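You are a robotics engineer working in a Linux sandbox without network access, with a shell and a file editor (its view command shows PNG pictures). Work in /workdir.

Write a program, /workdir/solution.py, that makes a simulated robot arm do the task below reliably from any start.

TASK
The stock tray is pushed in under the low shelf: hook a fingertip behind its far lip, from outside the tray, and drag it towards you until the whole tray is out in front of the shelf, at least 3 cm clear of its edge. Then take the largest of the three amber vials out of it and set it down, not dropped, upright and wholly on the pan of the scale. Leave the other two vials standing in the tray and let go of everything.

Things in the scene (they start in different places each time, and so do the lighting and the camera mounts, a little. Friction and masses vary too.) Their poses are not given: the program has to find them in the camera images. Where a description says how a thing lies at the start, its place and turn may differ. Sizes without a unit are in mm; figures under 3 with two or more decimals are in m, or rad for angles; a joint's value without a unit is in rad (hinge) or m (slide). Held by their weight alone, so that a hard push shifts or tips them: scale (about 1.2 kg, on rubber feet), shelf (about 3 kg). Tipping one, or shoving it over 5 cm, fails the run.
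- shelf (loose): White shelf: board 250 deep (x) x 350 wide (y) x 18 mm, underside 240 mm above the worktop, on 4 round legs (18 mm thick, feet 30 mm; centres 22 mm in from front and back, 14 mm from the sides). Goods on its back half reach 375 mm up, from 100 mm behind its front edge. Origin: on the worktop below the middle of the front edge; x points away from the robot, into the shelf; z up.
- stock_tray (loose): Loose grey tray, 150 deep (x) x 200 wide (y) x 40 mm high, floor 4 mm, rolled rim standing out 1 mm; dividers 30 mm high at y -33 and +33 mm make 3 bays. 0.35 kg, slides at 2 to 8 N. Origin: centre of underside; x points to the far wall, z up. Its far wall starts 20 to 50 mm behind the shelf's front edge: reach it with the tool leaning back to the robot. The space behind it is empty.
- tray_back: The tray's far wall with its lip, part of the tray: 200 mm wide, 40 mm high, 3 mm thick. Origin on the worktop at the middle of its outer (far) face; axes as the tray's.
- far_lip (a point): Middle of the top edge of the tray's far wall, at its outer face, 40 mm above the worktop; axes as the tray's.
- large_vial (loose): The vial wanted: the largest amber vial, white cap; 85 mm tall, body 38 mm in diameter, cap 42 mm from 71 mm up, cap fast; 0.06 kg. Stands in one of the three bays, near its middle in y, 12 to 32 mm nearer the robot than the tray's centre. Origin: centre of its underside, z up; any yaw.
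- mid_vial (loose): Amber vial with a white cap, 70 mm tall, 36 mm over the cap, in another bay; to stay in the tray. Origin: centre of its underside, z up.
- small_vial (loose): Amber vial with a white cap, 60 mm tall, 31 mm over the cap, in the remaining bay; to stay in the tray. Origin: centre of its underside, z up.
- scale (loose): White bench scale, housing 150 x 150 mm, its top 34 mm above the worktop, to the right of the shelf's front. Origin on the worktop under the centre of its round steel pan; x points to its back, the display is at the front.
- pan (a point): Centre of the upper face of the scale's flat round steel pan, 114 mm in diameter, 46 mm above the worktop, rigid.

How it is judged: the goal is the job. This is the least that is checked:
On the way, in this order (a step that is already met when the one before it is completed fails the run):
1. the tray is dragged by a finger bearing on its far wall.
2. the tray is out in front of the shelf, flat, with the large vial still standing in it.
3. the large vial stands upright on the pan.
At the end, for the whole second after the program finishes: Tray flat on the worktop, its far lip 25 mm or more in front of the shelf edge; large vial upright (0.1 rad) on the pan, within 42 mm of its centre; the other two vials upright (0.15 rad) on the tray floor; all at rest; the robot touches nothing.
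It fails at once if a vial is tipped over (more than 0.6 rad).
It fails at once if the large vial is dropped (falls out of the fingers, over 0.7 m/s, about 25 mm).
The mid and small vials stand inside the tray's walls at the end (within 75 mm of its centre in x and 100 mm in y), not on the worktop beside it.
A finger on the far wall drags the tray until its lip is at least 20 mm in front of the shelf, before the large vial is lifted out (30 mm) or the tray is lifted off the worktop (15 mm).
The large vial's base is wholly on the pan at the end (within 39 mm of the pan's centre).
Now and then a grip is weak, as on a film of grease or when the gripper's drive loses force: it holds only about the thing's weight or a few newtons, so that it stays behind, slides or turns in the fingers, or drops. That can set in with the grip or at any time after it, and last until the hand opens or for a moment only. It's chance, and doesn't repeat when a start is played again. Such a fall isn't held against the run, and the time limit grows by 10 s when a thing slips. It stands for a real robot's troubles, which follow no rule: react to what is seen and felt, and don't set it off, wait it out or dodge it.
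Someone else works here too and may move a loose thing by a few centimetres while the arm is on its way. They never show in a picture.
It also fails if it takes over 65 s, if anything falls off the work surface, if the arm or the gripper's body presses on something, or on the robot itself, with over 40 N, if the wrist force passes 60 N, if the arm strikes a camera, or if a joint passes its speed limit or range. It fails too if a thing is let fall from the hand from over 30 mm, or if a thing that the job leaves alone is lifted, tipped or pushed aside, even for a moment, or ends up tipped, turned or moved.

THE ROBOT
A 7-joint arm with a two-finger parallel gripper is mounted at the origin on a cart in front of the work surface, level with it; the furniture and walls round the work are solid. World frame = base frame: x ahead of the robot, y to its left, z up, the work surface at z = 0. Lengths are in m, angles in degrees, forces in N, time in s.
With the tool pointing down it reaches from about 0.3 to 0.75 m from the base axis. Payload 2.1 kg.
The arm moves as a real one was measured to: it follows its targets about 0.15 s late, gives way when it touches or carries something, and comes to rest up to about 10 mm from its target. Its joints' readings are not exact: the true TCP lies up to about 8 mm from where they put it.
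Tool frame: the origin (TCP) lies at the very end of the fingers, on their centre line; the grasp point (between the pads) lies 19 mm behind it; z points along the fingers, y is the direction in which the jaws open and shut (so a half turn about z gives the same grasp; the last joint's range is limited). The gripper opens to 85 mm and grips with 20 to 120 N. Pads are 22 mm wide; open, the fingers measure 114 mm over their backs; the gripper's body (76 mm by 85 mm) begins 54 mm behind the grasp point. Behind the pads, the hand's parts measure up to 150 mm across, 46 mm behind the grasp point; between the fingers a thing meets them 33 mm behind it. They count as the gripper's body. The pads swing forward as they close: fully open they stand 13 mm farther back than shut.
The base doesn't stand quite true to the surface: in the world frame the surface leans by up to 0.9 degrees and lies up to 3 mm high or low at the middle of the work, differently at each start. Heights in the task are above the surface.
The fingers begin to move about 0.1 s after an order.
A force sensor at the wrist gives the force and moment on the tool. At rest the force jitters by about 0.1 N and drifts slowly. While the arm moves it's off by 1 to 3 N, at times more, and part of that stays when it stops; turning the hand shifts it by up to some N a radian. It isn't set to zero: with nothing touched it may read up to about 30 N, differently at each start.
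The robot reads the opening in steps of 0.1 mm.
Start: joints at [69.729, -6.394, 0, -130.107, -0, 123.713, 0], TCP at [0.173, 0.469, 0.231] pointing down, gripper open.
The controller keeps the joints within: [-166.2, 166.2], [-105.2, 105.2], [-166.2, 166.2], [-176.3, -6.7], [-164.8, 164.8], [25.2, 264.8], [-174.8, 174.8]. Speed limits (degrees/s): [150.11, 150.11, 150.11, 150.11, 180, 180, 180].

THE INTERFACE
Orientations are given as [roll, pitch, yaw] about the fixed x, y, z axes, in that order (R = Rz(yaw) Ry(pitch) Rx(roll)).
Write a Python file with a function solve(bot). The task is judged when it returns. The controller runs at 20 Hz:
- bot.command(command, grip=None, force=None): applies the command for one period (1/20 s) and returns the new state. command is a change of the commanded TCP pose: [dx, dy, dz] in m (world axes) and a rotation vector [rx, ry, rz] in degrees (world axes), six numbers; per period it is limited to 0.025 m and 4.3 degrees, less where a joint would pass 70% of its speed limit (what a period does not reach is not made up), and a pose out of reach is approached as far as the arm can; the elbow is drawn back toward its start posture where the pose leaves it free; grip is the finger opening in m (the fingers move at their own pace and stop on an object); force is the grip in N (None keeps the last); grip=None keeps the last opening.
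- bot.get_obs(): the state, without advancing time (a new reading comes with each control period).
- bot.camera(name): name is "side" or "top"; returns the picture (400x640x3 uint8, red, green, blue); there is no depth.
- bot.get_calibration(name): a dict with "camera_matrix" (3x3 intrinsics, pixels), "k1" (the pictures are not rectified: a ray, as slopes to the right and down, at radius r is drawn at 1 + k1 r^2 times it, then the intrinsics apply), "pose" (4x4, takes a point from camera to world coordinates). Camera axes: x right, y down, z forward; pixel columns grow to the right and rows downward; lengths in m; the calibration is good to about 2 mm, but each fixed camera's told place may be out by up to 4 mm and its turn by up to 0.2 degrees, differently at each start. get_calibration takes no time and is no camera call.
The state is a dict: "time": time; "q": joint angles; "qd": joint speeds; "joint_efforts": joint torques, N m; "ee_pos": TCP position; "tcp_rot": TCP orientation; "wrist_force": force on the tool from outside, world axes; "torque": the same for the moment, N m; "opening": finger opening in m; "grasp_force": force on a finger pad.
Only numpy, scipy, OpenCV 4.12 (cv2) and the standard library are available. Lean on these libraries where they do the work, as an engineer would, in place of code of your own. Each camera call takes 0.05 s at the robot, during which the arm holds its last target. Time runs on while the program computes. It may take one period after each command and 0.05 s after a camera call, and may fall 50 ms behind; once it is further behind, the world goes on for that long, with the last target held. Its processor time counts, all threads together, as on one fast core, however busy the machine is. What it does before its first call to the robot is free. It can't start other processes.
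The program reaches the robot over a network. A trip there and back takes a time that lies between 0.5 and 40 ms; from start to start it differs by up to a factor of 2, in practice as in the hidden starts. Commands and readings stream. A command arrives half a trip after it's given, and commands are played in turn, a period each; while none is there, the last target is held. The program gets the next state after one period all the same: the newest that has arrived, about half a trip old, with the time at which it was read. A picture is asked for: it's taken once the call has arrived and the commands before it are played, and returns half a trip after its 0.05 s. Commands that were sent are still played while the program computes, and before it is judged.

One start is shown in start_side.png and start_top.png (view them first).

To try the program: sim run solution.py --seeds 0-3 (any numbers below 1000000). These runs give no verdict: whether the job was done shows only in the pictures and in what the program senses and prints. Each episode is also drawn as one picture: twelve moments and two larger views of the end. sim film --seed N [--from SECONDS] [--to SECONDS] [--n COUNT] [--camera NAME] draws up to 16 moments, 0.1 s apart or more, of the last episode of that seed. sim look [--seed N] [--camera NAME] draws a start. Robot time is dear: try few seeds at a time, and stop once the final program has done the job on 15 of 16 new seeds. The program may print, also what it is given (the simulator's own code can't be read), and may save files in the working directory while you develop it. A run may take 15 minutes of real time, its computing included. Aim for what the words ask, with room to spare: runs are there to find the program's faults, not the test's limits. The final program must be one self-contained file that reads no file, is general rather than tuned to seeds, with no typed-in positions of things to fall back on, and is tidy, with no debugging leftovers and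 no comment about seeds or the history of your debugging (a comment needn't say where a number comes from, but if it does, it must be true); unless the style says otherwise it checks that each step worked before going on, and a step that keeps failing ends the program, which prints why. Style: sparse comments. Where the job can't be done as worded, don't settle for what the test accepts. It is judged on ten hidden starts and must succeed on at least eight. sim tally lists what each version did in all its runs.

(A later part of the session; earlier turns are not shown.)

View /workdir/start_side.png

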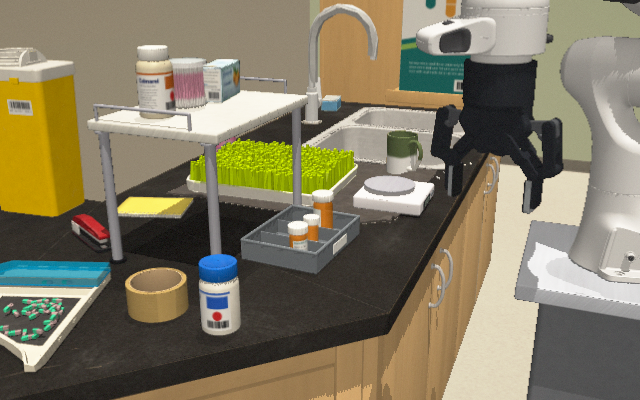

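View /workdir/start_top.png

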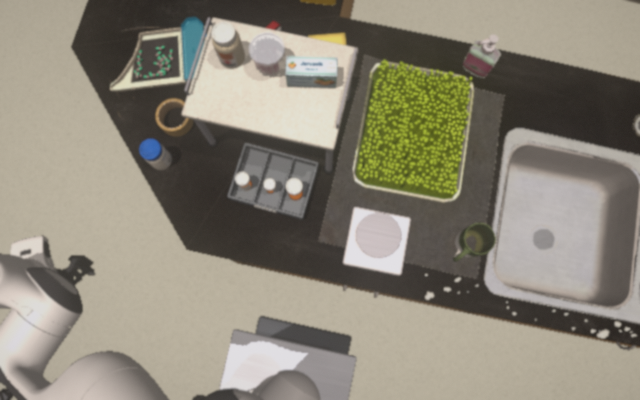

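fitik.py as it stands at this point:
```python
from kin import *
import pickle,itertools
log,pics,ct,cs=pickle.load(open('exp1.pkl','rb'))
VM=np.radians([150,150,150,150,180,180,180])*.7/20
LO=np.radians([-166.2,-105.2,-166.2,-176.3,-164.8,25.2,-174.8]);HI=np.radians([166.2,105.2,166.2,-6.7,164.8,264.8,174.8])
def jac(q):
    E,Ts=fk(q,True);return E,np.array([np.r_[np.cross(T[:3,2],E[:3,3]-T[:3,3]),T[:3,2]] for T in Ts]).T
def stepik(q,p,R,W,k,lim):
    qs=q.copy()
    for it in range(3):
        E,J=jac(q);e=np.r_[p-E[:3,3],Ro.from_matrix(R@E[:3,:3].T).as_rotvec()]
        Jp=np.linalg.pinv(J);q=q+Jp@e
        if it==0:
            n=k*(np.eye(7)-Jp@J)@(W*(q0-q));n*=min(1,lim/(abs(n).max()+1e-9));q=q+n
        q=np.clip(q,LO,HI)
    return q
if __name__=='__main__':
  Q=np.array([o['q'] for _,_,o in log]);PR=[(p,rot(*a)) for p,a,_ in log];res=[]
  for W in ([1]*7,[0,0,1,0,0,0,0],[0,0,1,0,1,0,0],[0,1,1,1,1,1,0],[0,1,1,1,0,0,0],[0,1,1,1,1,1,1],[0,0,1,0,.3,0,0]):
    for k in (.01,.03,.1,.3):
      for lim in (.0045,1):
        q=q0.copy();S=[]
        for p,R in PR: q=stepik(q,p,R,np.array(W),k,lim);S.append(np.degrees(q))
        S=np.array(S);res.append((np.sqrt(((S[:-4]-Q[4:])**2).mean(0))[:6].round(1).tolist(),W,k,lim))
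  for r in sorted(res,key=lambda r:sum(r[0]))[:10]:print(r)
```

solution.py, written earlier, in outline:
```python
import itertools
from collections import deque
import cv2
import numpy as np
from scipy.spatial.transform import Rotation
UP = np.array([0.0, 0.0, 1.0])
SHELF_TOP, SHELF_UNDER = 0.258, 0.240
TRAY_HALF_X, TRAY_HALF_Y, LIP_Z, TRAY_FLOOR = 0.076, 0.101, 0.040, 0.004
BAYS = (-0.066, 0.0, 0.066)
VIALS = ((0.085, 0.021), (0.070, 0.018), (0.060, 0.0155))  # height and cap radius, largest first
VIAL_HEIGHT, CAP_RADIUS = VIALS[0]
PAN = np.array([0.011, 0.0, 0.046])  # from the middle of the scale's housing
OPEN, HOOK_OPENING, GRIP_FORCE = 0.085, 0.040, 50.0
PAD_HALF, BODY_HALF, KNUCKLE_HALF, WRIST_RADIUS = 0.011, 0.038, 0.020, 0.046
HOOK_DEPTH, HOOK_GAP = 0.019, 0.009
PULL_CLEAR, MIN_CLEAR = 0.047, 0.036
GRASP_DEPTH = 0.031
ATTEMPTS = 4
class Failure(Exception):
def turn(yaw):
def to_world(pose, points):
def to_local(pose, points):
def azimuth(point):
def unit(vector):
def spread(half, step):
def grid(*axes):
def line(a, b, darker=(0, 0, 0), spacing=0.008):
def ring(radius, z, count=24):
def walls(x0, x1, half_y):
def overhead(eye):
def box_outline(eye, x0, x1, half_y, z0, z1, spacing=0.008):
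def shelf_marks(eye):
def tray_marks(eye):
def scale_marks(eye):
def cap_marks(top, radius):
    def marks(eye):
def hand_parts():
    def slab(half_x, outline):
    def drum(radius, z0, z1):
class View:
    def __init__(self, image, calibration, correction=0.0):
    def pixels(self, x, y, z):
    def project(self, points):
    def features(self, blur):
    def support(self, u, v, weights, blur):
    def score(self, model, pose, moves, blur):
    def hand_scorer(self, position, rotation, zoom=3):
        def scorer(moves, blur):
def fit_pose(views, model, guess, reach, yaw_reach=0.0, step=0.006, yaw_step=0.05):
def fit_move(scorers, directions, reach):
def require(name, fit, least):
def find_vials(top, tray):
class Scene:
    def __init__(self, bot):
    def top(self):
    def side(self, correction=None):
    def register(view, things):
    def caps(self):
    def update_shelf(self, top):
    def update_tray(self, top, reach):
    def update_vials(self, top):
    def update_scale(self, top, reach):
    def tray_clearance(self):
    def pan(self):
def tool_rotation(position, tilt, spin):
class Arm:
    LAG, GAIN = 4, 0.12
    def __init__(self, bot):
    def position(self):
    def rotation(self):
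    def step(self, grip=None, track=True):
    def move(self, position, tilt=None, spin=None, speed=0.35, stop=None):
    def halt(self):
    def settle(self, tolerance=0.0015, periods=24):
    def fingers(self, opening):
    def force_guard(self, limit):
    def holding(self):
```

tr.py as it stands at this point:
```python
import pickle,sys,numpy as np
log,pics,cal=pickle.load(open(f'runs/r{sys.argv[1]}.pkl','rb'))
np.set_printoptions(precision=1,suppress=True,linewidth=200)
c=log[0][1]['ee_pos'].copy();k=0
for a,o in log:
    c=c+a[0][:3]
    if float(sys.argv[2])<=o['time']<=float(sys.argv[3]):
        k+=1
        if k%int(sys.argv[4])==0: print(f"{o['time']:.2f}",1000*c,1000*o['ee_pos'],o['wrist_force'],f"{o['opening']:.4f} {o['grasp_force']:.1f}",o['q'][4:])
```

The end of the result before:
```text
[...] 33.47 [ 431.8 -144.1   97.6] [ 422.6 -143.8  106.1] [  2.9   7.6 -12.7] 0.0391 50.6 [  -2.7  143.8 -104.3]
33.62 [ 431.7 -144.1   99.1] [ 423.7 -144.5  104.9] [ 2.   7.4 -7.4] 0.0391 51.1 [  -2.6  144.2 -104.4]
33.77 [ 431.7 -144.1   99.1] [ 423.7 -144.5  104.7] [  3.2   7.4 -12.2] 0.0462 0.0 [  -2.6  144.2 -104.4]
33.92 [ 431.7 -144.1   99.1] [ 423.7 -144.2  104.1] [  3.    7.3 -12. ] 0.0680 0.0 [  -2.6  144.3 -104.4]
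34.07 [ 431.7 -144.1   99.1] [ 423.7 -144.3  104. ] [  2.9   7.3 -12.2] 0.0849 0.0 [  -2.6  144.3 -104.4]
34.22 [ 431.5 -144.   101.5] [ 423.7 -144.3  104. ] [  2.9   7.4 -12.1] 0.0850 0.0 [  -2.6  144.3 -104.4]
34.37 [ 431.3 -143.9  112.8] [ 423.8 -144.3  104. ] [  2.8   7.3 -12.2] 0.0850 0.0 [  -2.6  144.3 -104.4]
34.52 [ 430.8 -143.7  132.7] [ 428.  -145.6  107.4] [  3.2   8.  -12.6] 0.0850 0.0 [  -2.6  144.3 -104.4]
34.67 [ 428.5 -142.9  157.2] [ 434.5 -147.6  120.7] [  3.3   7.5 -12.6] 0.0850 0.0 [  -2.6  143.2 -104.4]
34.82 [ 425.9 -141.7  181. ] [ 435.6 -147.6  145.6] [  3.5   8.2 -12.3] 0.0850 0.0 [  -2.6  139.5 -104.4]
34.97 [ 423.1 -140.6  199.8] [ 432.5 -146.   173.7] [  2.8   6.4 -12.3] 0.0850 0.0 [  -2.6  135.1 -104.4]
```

```bash
cd /workdir; cat > idn.py <<'E'
from fitik import *
from scipy.optimize import least_squares
import cv2,sys
log,pics,cal=pickle.load(open(f'runs/r{sys.argv[1]}.pkl','rb'))
W=np.array([0,1,1,1,1,1,0]);E=fk(q0);p=E[:3,3].copy();R=Ro.from_matrix(E[:3,:3]);q=q0.copy();C=[];Q=[];T=[]
for a,o in log:
    p=p+a[0][:3];R=Ro.from_rotvec(a[0][3:],True)*R;q=stepik(q,p,R.as_matrix(),W,.03,1);C.append(np.degrees(q));Q.append(o['q']);T.append(o['time'])
C,Q,T=map(np.array,(C,Q,T));V=np.gradient(Q,axis=0)*20
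im=np.full((1000,1800,3),255,np.uint8)
for k,(j,nm) in enumerate(((1,'q2'),(3,'q4'),(5,'q6'),(0,'q1+q3'),(4,'q5'),(6,'q7'))):
    e=(C-Q)[:,j];v=V[:,j]
    if j==0:e=e+(C-Q)[:,2];v=v+V[:,2]
    ox,oy=300+600*(k%3),250+500*(k//3);cv2.line(im,(ox-290,oy),(ox+290,oy),0);cv2.line(im,(ox,oy-240),(ox,oy+240),0);cv2.putText(im,nm,(ox-280,oy-220),0,1,0)
    for g in range(-4,5):cv2.line(im,(ox-290,oy-g*50),(ox+290,oy-g*50),(200,200,200))
    for a,b in zip(v,e):
        if abs(a)<14 and abs(b)<4.8:cv2.circle(im,(int(ox+a*20),int(oy-b*50)),2,(255,0,0),-1)
    m=(abs(v)>1.5)&(abs(v)<25);m[-1]=False
    A=np.c_[v,np.sign(v),v*0+1,np.gradient(v)*20][m];x=np.linalg.lstsq(A,e[m],rcond=None)[0];print(nm,x.round(3),(A@x-e[m]).std().round(2))
cv2.imwrite('o.png',im)
E
python idn.py 0
```

View /workdir/o.png

View /workdir/pics/part_0_0.png

```text
q2 [0.214 1.061 0.593 0.029] 0.82
q4 [0.25  0.384 0.067 0.023] 0.69
q6 [0.218 0.973 0.427 0.019] 0.85
q1+q3 [0.164 0.296 0.004 0.018] 0.61
q5 [0.248 0.394 0.413 0.015] 2.02
q7 [ 0.202  1.278 -0.5    0.02 ] 1.85
```

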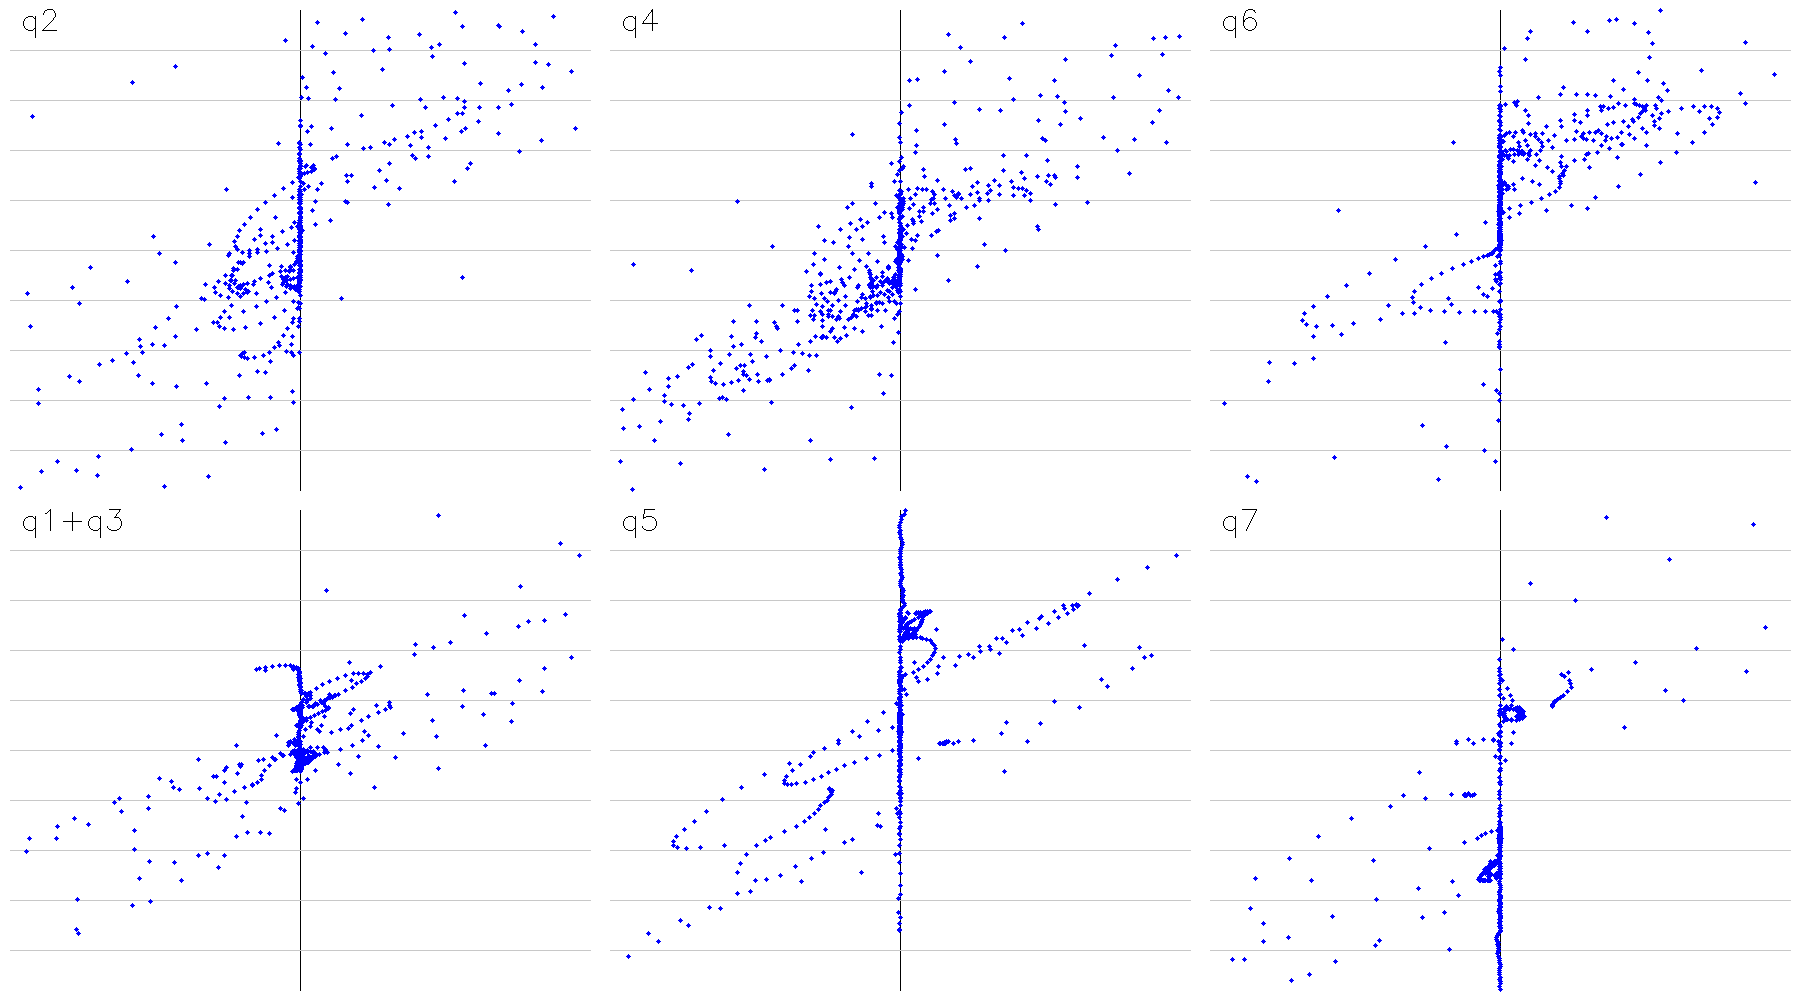

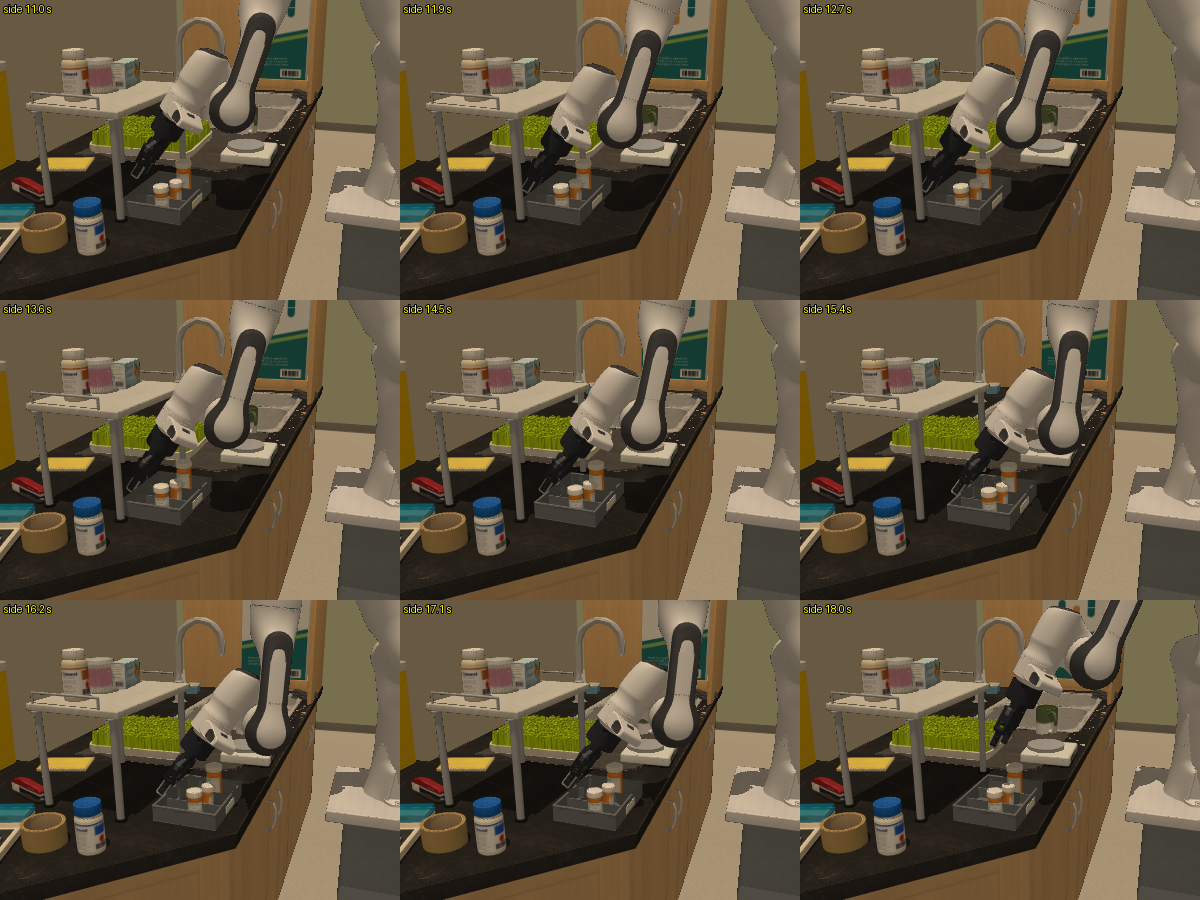

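```bash
cd /workdir; cat >> idn.py <<'E'
def simj(c,q,P):
    Td,w,z,f,b=P;v=0;out=[];dt=.01;t=np.arange(len(c)*5)*dt
    cc=np.interp(t-Td,np.arange(len(c))*.05,c)
    for i,u in enumerate(cc):
        v2=v+dt*(w*w*(u-b-q)-2*z*w*v);fr=dt*w*w*f
        v=np.sign(v2)*max(0,abs(v2)-fr);q+=v*dt
        if i%5==0:out.append(q)
    return np.array(out)
for j in (1,3,5):
    m=(T>9)&(T<13.4)|(T>23)&(T<28.3)|(T>31.5)&(T<36)
    r=least_squares(lambda P:(simj(C[:,j],Q[0,j],P)-Q[:,j])[m],[.08,12,.8,.7,0],diff_step=.02,x_scale=[.02,3,.2,.2,.2]);print(j,r.x.round(3),r.fun.std().round(3))
    print((C-Q)[[np.argmin(abs(T-t)) for t in (8.4,12.8,23.5,26.2,31.4,40)],j].round(2))
E
python idn.py 0 | tail -6
```

```text
1 [ 0.138 10.302  0.479  1.079  0.757] 0.4
[ 0.2   0.05 -1.44 -0.5  -0.11 -0.62]
3 [ 0.139 19.738  1.676  0.31   0.281] 0.409
[-0.35 -0.67 -1.28 -0.5  -0.06 -1.04]
5 [-0.021  5.686  0.542  1.868  0.098] 0.509
[1.77 2.15 0.21 0.81 0.26 1.3 ]
```

```bash
cd /workdir; cat > plant.py <<'E'
from fitik import *
import solution as S
from collections import deque
W=np.array([0,1,1,1,1,1,0])
class Bot:
    def __init__(s,q,f,w,delay):
        s.qc=q.copy();s.q=q.copy();s.v=q*0;E=fk(q);s.p=E[:3,3].copy();s.R=Ro.from_matrix(E[:3,:3]);s.f=np.radians(f);s.w=np.array(w,float);s.buf=deque([q.copy()]*delay);s.t=0;s.tr=[]
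    def get_obs(s):
        E=fk(s.q);return dict(time=s.t,ee_pos=E[:3,3],tcp_rot=Ro.from_matrix(E[:3,:3]).as_euler('xyz',True),q=np.degrees(s.q))
    def command(s,c,*a):
        s.p=s.p+c[:3];s.R=Ro.from_rotvec(c[3:],True)*s.R;n=stepik(s.qc,s.p,s.R.as_matrix(),W,.03,1)
        for i in range(5):
            s.buf.append(s.qc+(n-s.qc)*(i+1)/5);u=s.buf.popleft()
            v=s.v+.01*(s.w**2*(u-s.q)-1.6*s.w*s.v);s.v=np.sign(v)*np.maximum(0,abs(v)-.01*s.w**2*s.f);s.q=s.q+.01*s.v
        s.qc=n;s.t+=.05;o=s.get_obs();s.tr.append(o['ee_pos']);return o
def mk(K,a,I,Is,LAG):
    class A(S.Arm):
        def step(s,grip=None,track=True):
            e=s.trail[0]-s.state['ee_pos'];v=np.linalg.norm(s.state['ee_pos']-getattr(s,'last',0));s.last=s.state['ee_pos']
            s.pp=getattr(s,'pp',0);s.pp=s.pp+a*(K*e-s.pp)
            if np.linalg.norm(e)>.0007: s.bias=s.bias+(Is if v<.0003 else I)*np.clip(e,-.008,.008)
            s.trail.append(s.goal);t=s.goal+s.bias+s.pp;r=S.tool_rotation(t,s.tilt,s.spin)
            s.state=s.bot.command(np.r_[t-s.sent,(r*s.sent_rotation.inv()).as_rotvec(degrees=True)]);s.sent,s.sent_rotation=t,r
    A.LAG=LAG;return A
def test(A,f,w,dl):
    hook,ti,sp=S.hook_pose(np.array([.6,.23,.04]),0,.57,.009);ax=S.tool_rotation(hook,ti,sp).apply(S.UP);out=[]
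    def seg(b,arm,p,**k):
        p0=arm.goal;n=len(b.tr);t=b.t;arm.move(p,**k);t1=b.t;arm.settle();P=np.array(b.tr[n:])-p;u=S.unit(p-p0);al=P@u
        out.append([1e3*np.linalg.norm(P-al[:,None]*u,axis=1)[8:].max(),1e3*al.max(),1e3*np.linalg.norm(P[-1]),10*(b.t-t1)])
    p=hook-.35*ax;q=ik(np.array([.4,.2,.3]),rot(25,20,120),q0);q[[0,2,4]]=.4,0,0;b=Bot(ik(p,S.tool_rotation(p,ti,sp).as_matrix(),q),f,w,dl);arm=A(b);arm.tilt,arm.spin=ti,sp
    b.qc=b.q.copy()
    seg(b,arm,hook-.11*ax,speed=.25);seg(b,arm,hook,speed=.09)
    arm.move(np.array([.42,.2,.2]),0,1.5);arm.move(np.array([.28,.3,.2]),0,.8);arm.settle();seg(b,arm,np.array([.42,.17,.125]),spin=1.2,speed=.25);seg(b,arm,np.array([.42,.17,.058]),speed=.08)
    return np.array(out)[[1,3]].ravel(),np.array(out)[[0,2],2:].ravel()
if __name__=='__main__':
  np.set_printoptions(precision=1,suppress=True,linewidth=200)
  for P in [(0,0,.12,.12,4),(0,0,.12,.12,5),(0,0,.04,.2,4),(.7,1,.04,.2,4),(1,.5,.05,.25,4),(1,.5,.1,.25,4),(1,.5,.1,.25,5),(1.5,.25,.03,.25,4),(1.5,.25,.03,.25,5),(1,1,.12,.3,4),(.7,1,.12,.3,4),(1,.5,.0,.3,4)]:
    print(P)
    for f,w,dl in (([.3,.8,.3,.5,1.2,1.2,1.5],[14,11,14,11,12,12,12],5),([.3,.8,.3,.5,1.2,1.2,1.5],[14,10,14,10,10,10,10],9)): print('    ',*test(mk(*P),f,w,dl))
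E
python plant.py
```

```text
(0, 0, 0.12, 0.12, 4)
     [ 5.7  2.1  2.1 12.   2.6  2.8  2.9 12. ] [ 5.8 12.   4.  12. ]
     [ 5.4  5.8  3.8 12.   5.3  6.9  4.1 12. ] [ 3.1 12.   8.2 12. ]
(0, 0, 0.12, 0.12, 5)
     [ 1.  -0.2  0.2  3.   6.9  0.1  0.8  3. ] [1.4 7.  1.5 9.5]
     [ 4.6  2.5  2.5 12.   2.5  4.3  4.3 12. ] [ 3.4 12.   5.1 12. ]
(0, 0, 0.04, 0.2, 4)
     [ 8.7 -0.1  4.9 12.   7.8  1.3  1.4  9. ] [ 4.8 12.   2.4 12. ]
     [ 4.4  3.4  5.1 12.   5.2  1.2  1.2  9. ] [ 4.9 12.   5.3 12. ]
(0.7, 1, 0.04, 0.2, 4)
     [4.2 0.5 1.4 2.5 5.9 0.2 0.9 6. ] [ 2.5 12.   1.  10.5]
     [ 1.8  1.9  2.5 12.   5.5 -0.6  0.8  6.5] [ 5.4 12.   3.2 12. ]
(1, 0.5, 0.05, 0.25, 4)
     [ 6.4  1.1  1.5 12.   5.6  0.4  0.4  5.5] [ 0.6 12.   0.9 11.5]
     [ 3.3  2.   3.1 12.   6.6  0.8  1.1  3. ] [ 3.4 12.   3.9 12. ]
(1, 0.5, 0.1, 0.25, 4)
     [6.6 1.2 1.2 2.5 3.9 1.6 0.6 7.5] [ 1.5  7.5  1.8 12. ]
     [ 3.5  2.5  4.1 12.   3.   2.7  1.6 12. ] [ 3.  12.   3.1 12. ]
(1, 0.5, 0.1, 0.25, 5)
     [ 6.1 -0.1  0.3  3.   5.9  0.6  1.2  3. ] [0.8 8.5 1.3 9. ]
     [4.2 1.  1.1 3.  3.7 1.5 1.5 5.5] [ 3.7 12.   2.8 12. ]
(1.5, 0.25, 0.03, 0.25, 4)
     [3.3 0.4 0.9 2.5 5.1 1.6 1.3 5. ] [ 2.1 12.   1.2 12. ]
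     [ 4.4  1.2  1.7 12.   3.   0.   1.   4. ] [ 3.3 12.   2.1 12. ]
(1.5, 0.25, 0.03, 0.25, 5)
     [ 3.2 -0.3  1.1  3.   3.9 -0.5  0.8  3. ] [ 0.7  9.5  1.9 12. ]
     [ 3.3 -0.3  0.7  3.   2.4 -0.4  1.2  4. ] [ 3.1 12.   2.7 12. ]
(1, 1, 0.12, 0.3, 4)
     [ 2.3  1.   1.   2.5  3.5 -0.   0.3  2.5] [ 1.2 12.   1.7 12. ]
     [ 3.7  3.1  0.7 11.   3.6  3.   1.4 12. ] [ 3.5 12.   2.6 12. ]
(0.7, 1, 0.12, 0.3, 4)
     [1.6 1.2 1.2 2.5 3.  0.5 0.6 2.5] [ 1.3 11.5  1.8 12. ]
     [ 4.   3.4  0.9 11.5  2.6  3.   2.5 12. ] [ 2.8 12.   1.8 12. ]
(1, 0.5, 0.0, 0.3, 4)
     [ 7.2  0.4  0.5  6.   5.4 -0.6  1.   6. ] [ 2.  12.   1.8 12. ]
     [ 2.4 -1.3  1.5  5.   6.3  0.3  0.5  9.5] [ 3.  12.   1.8 12. ]
```

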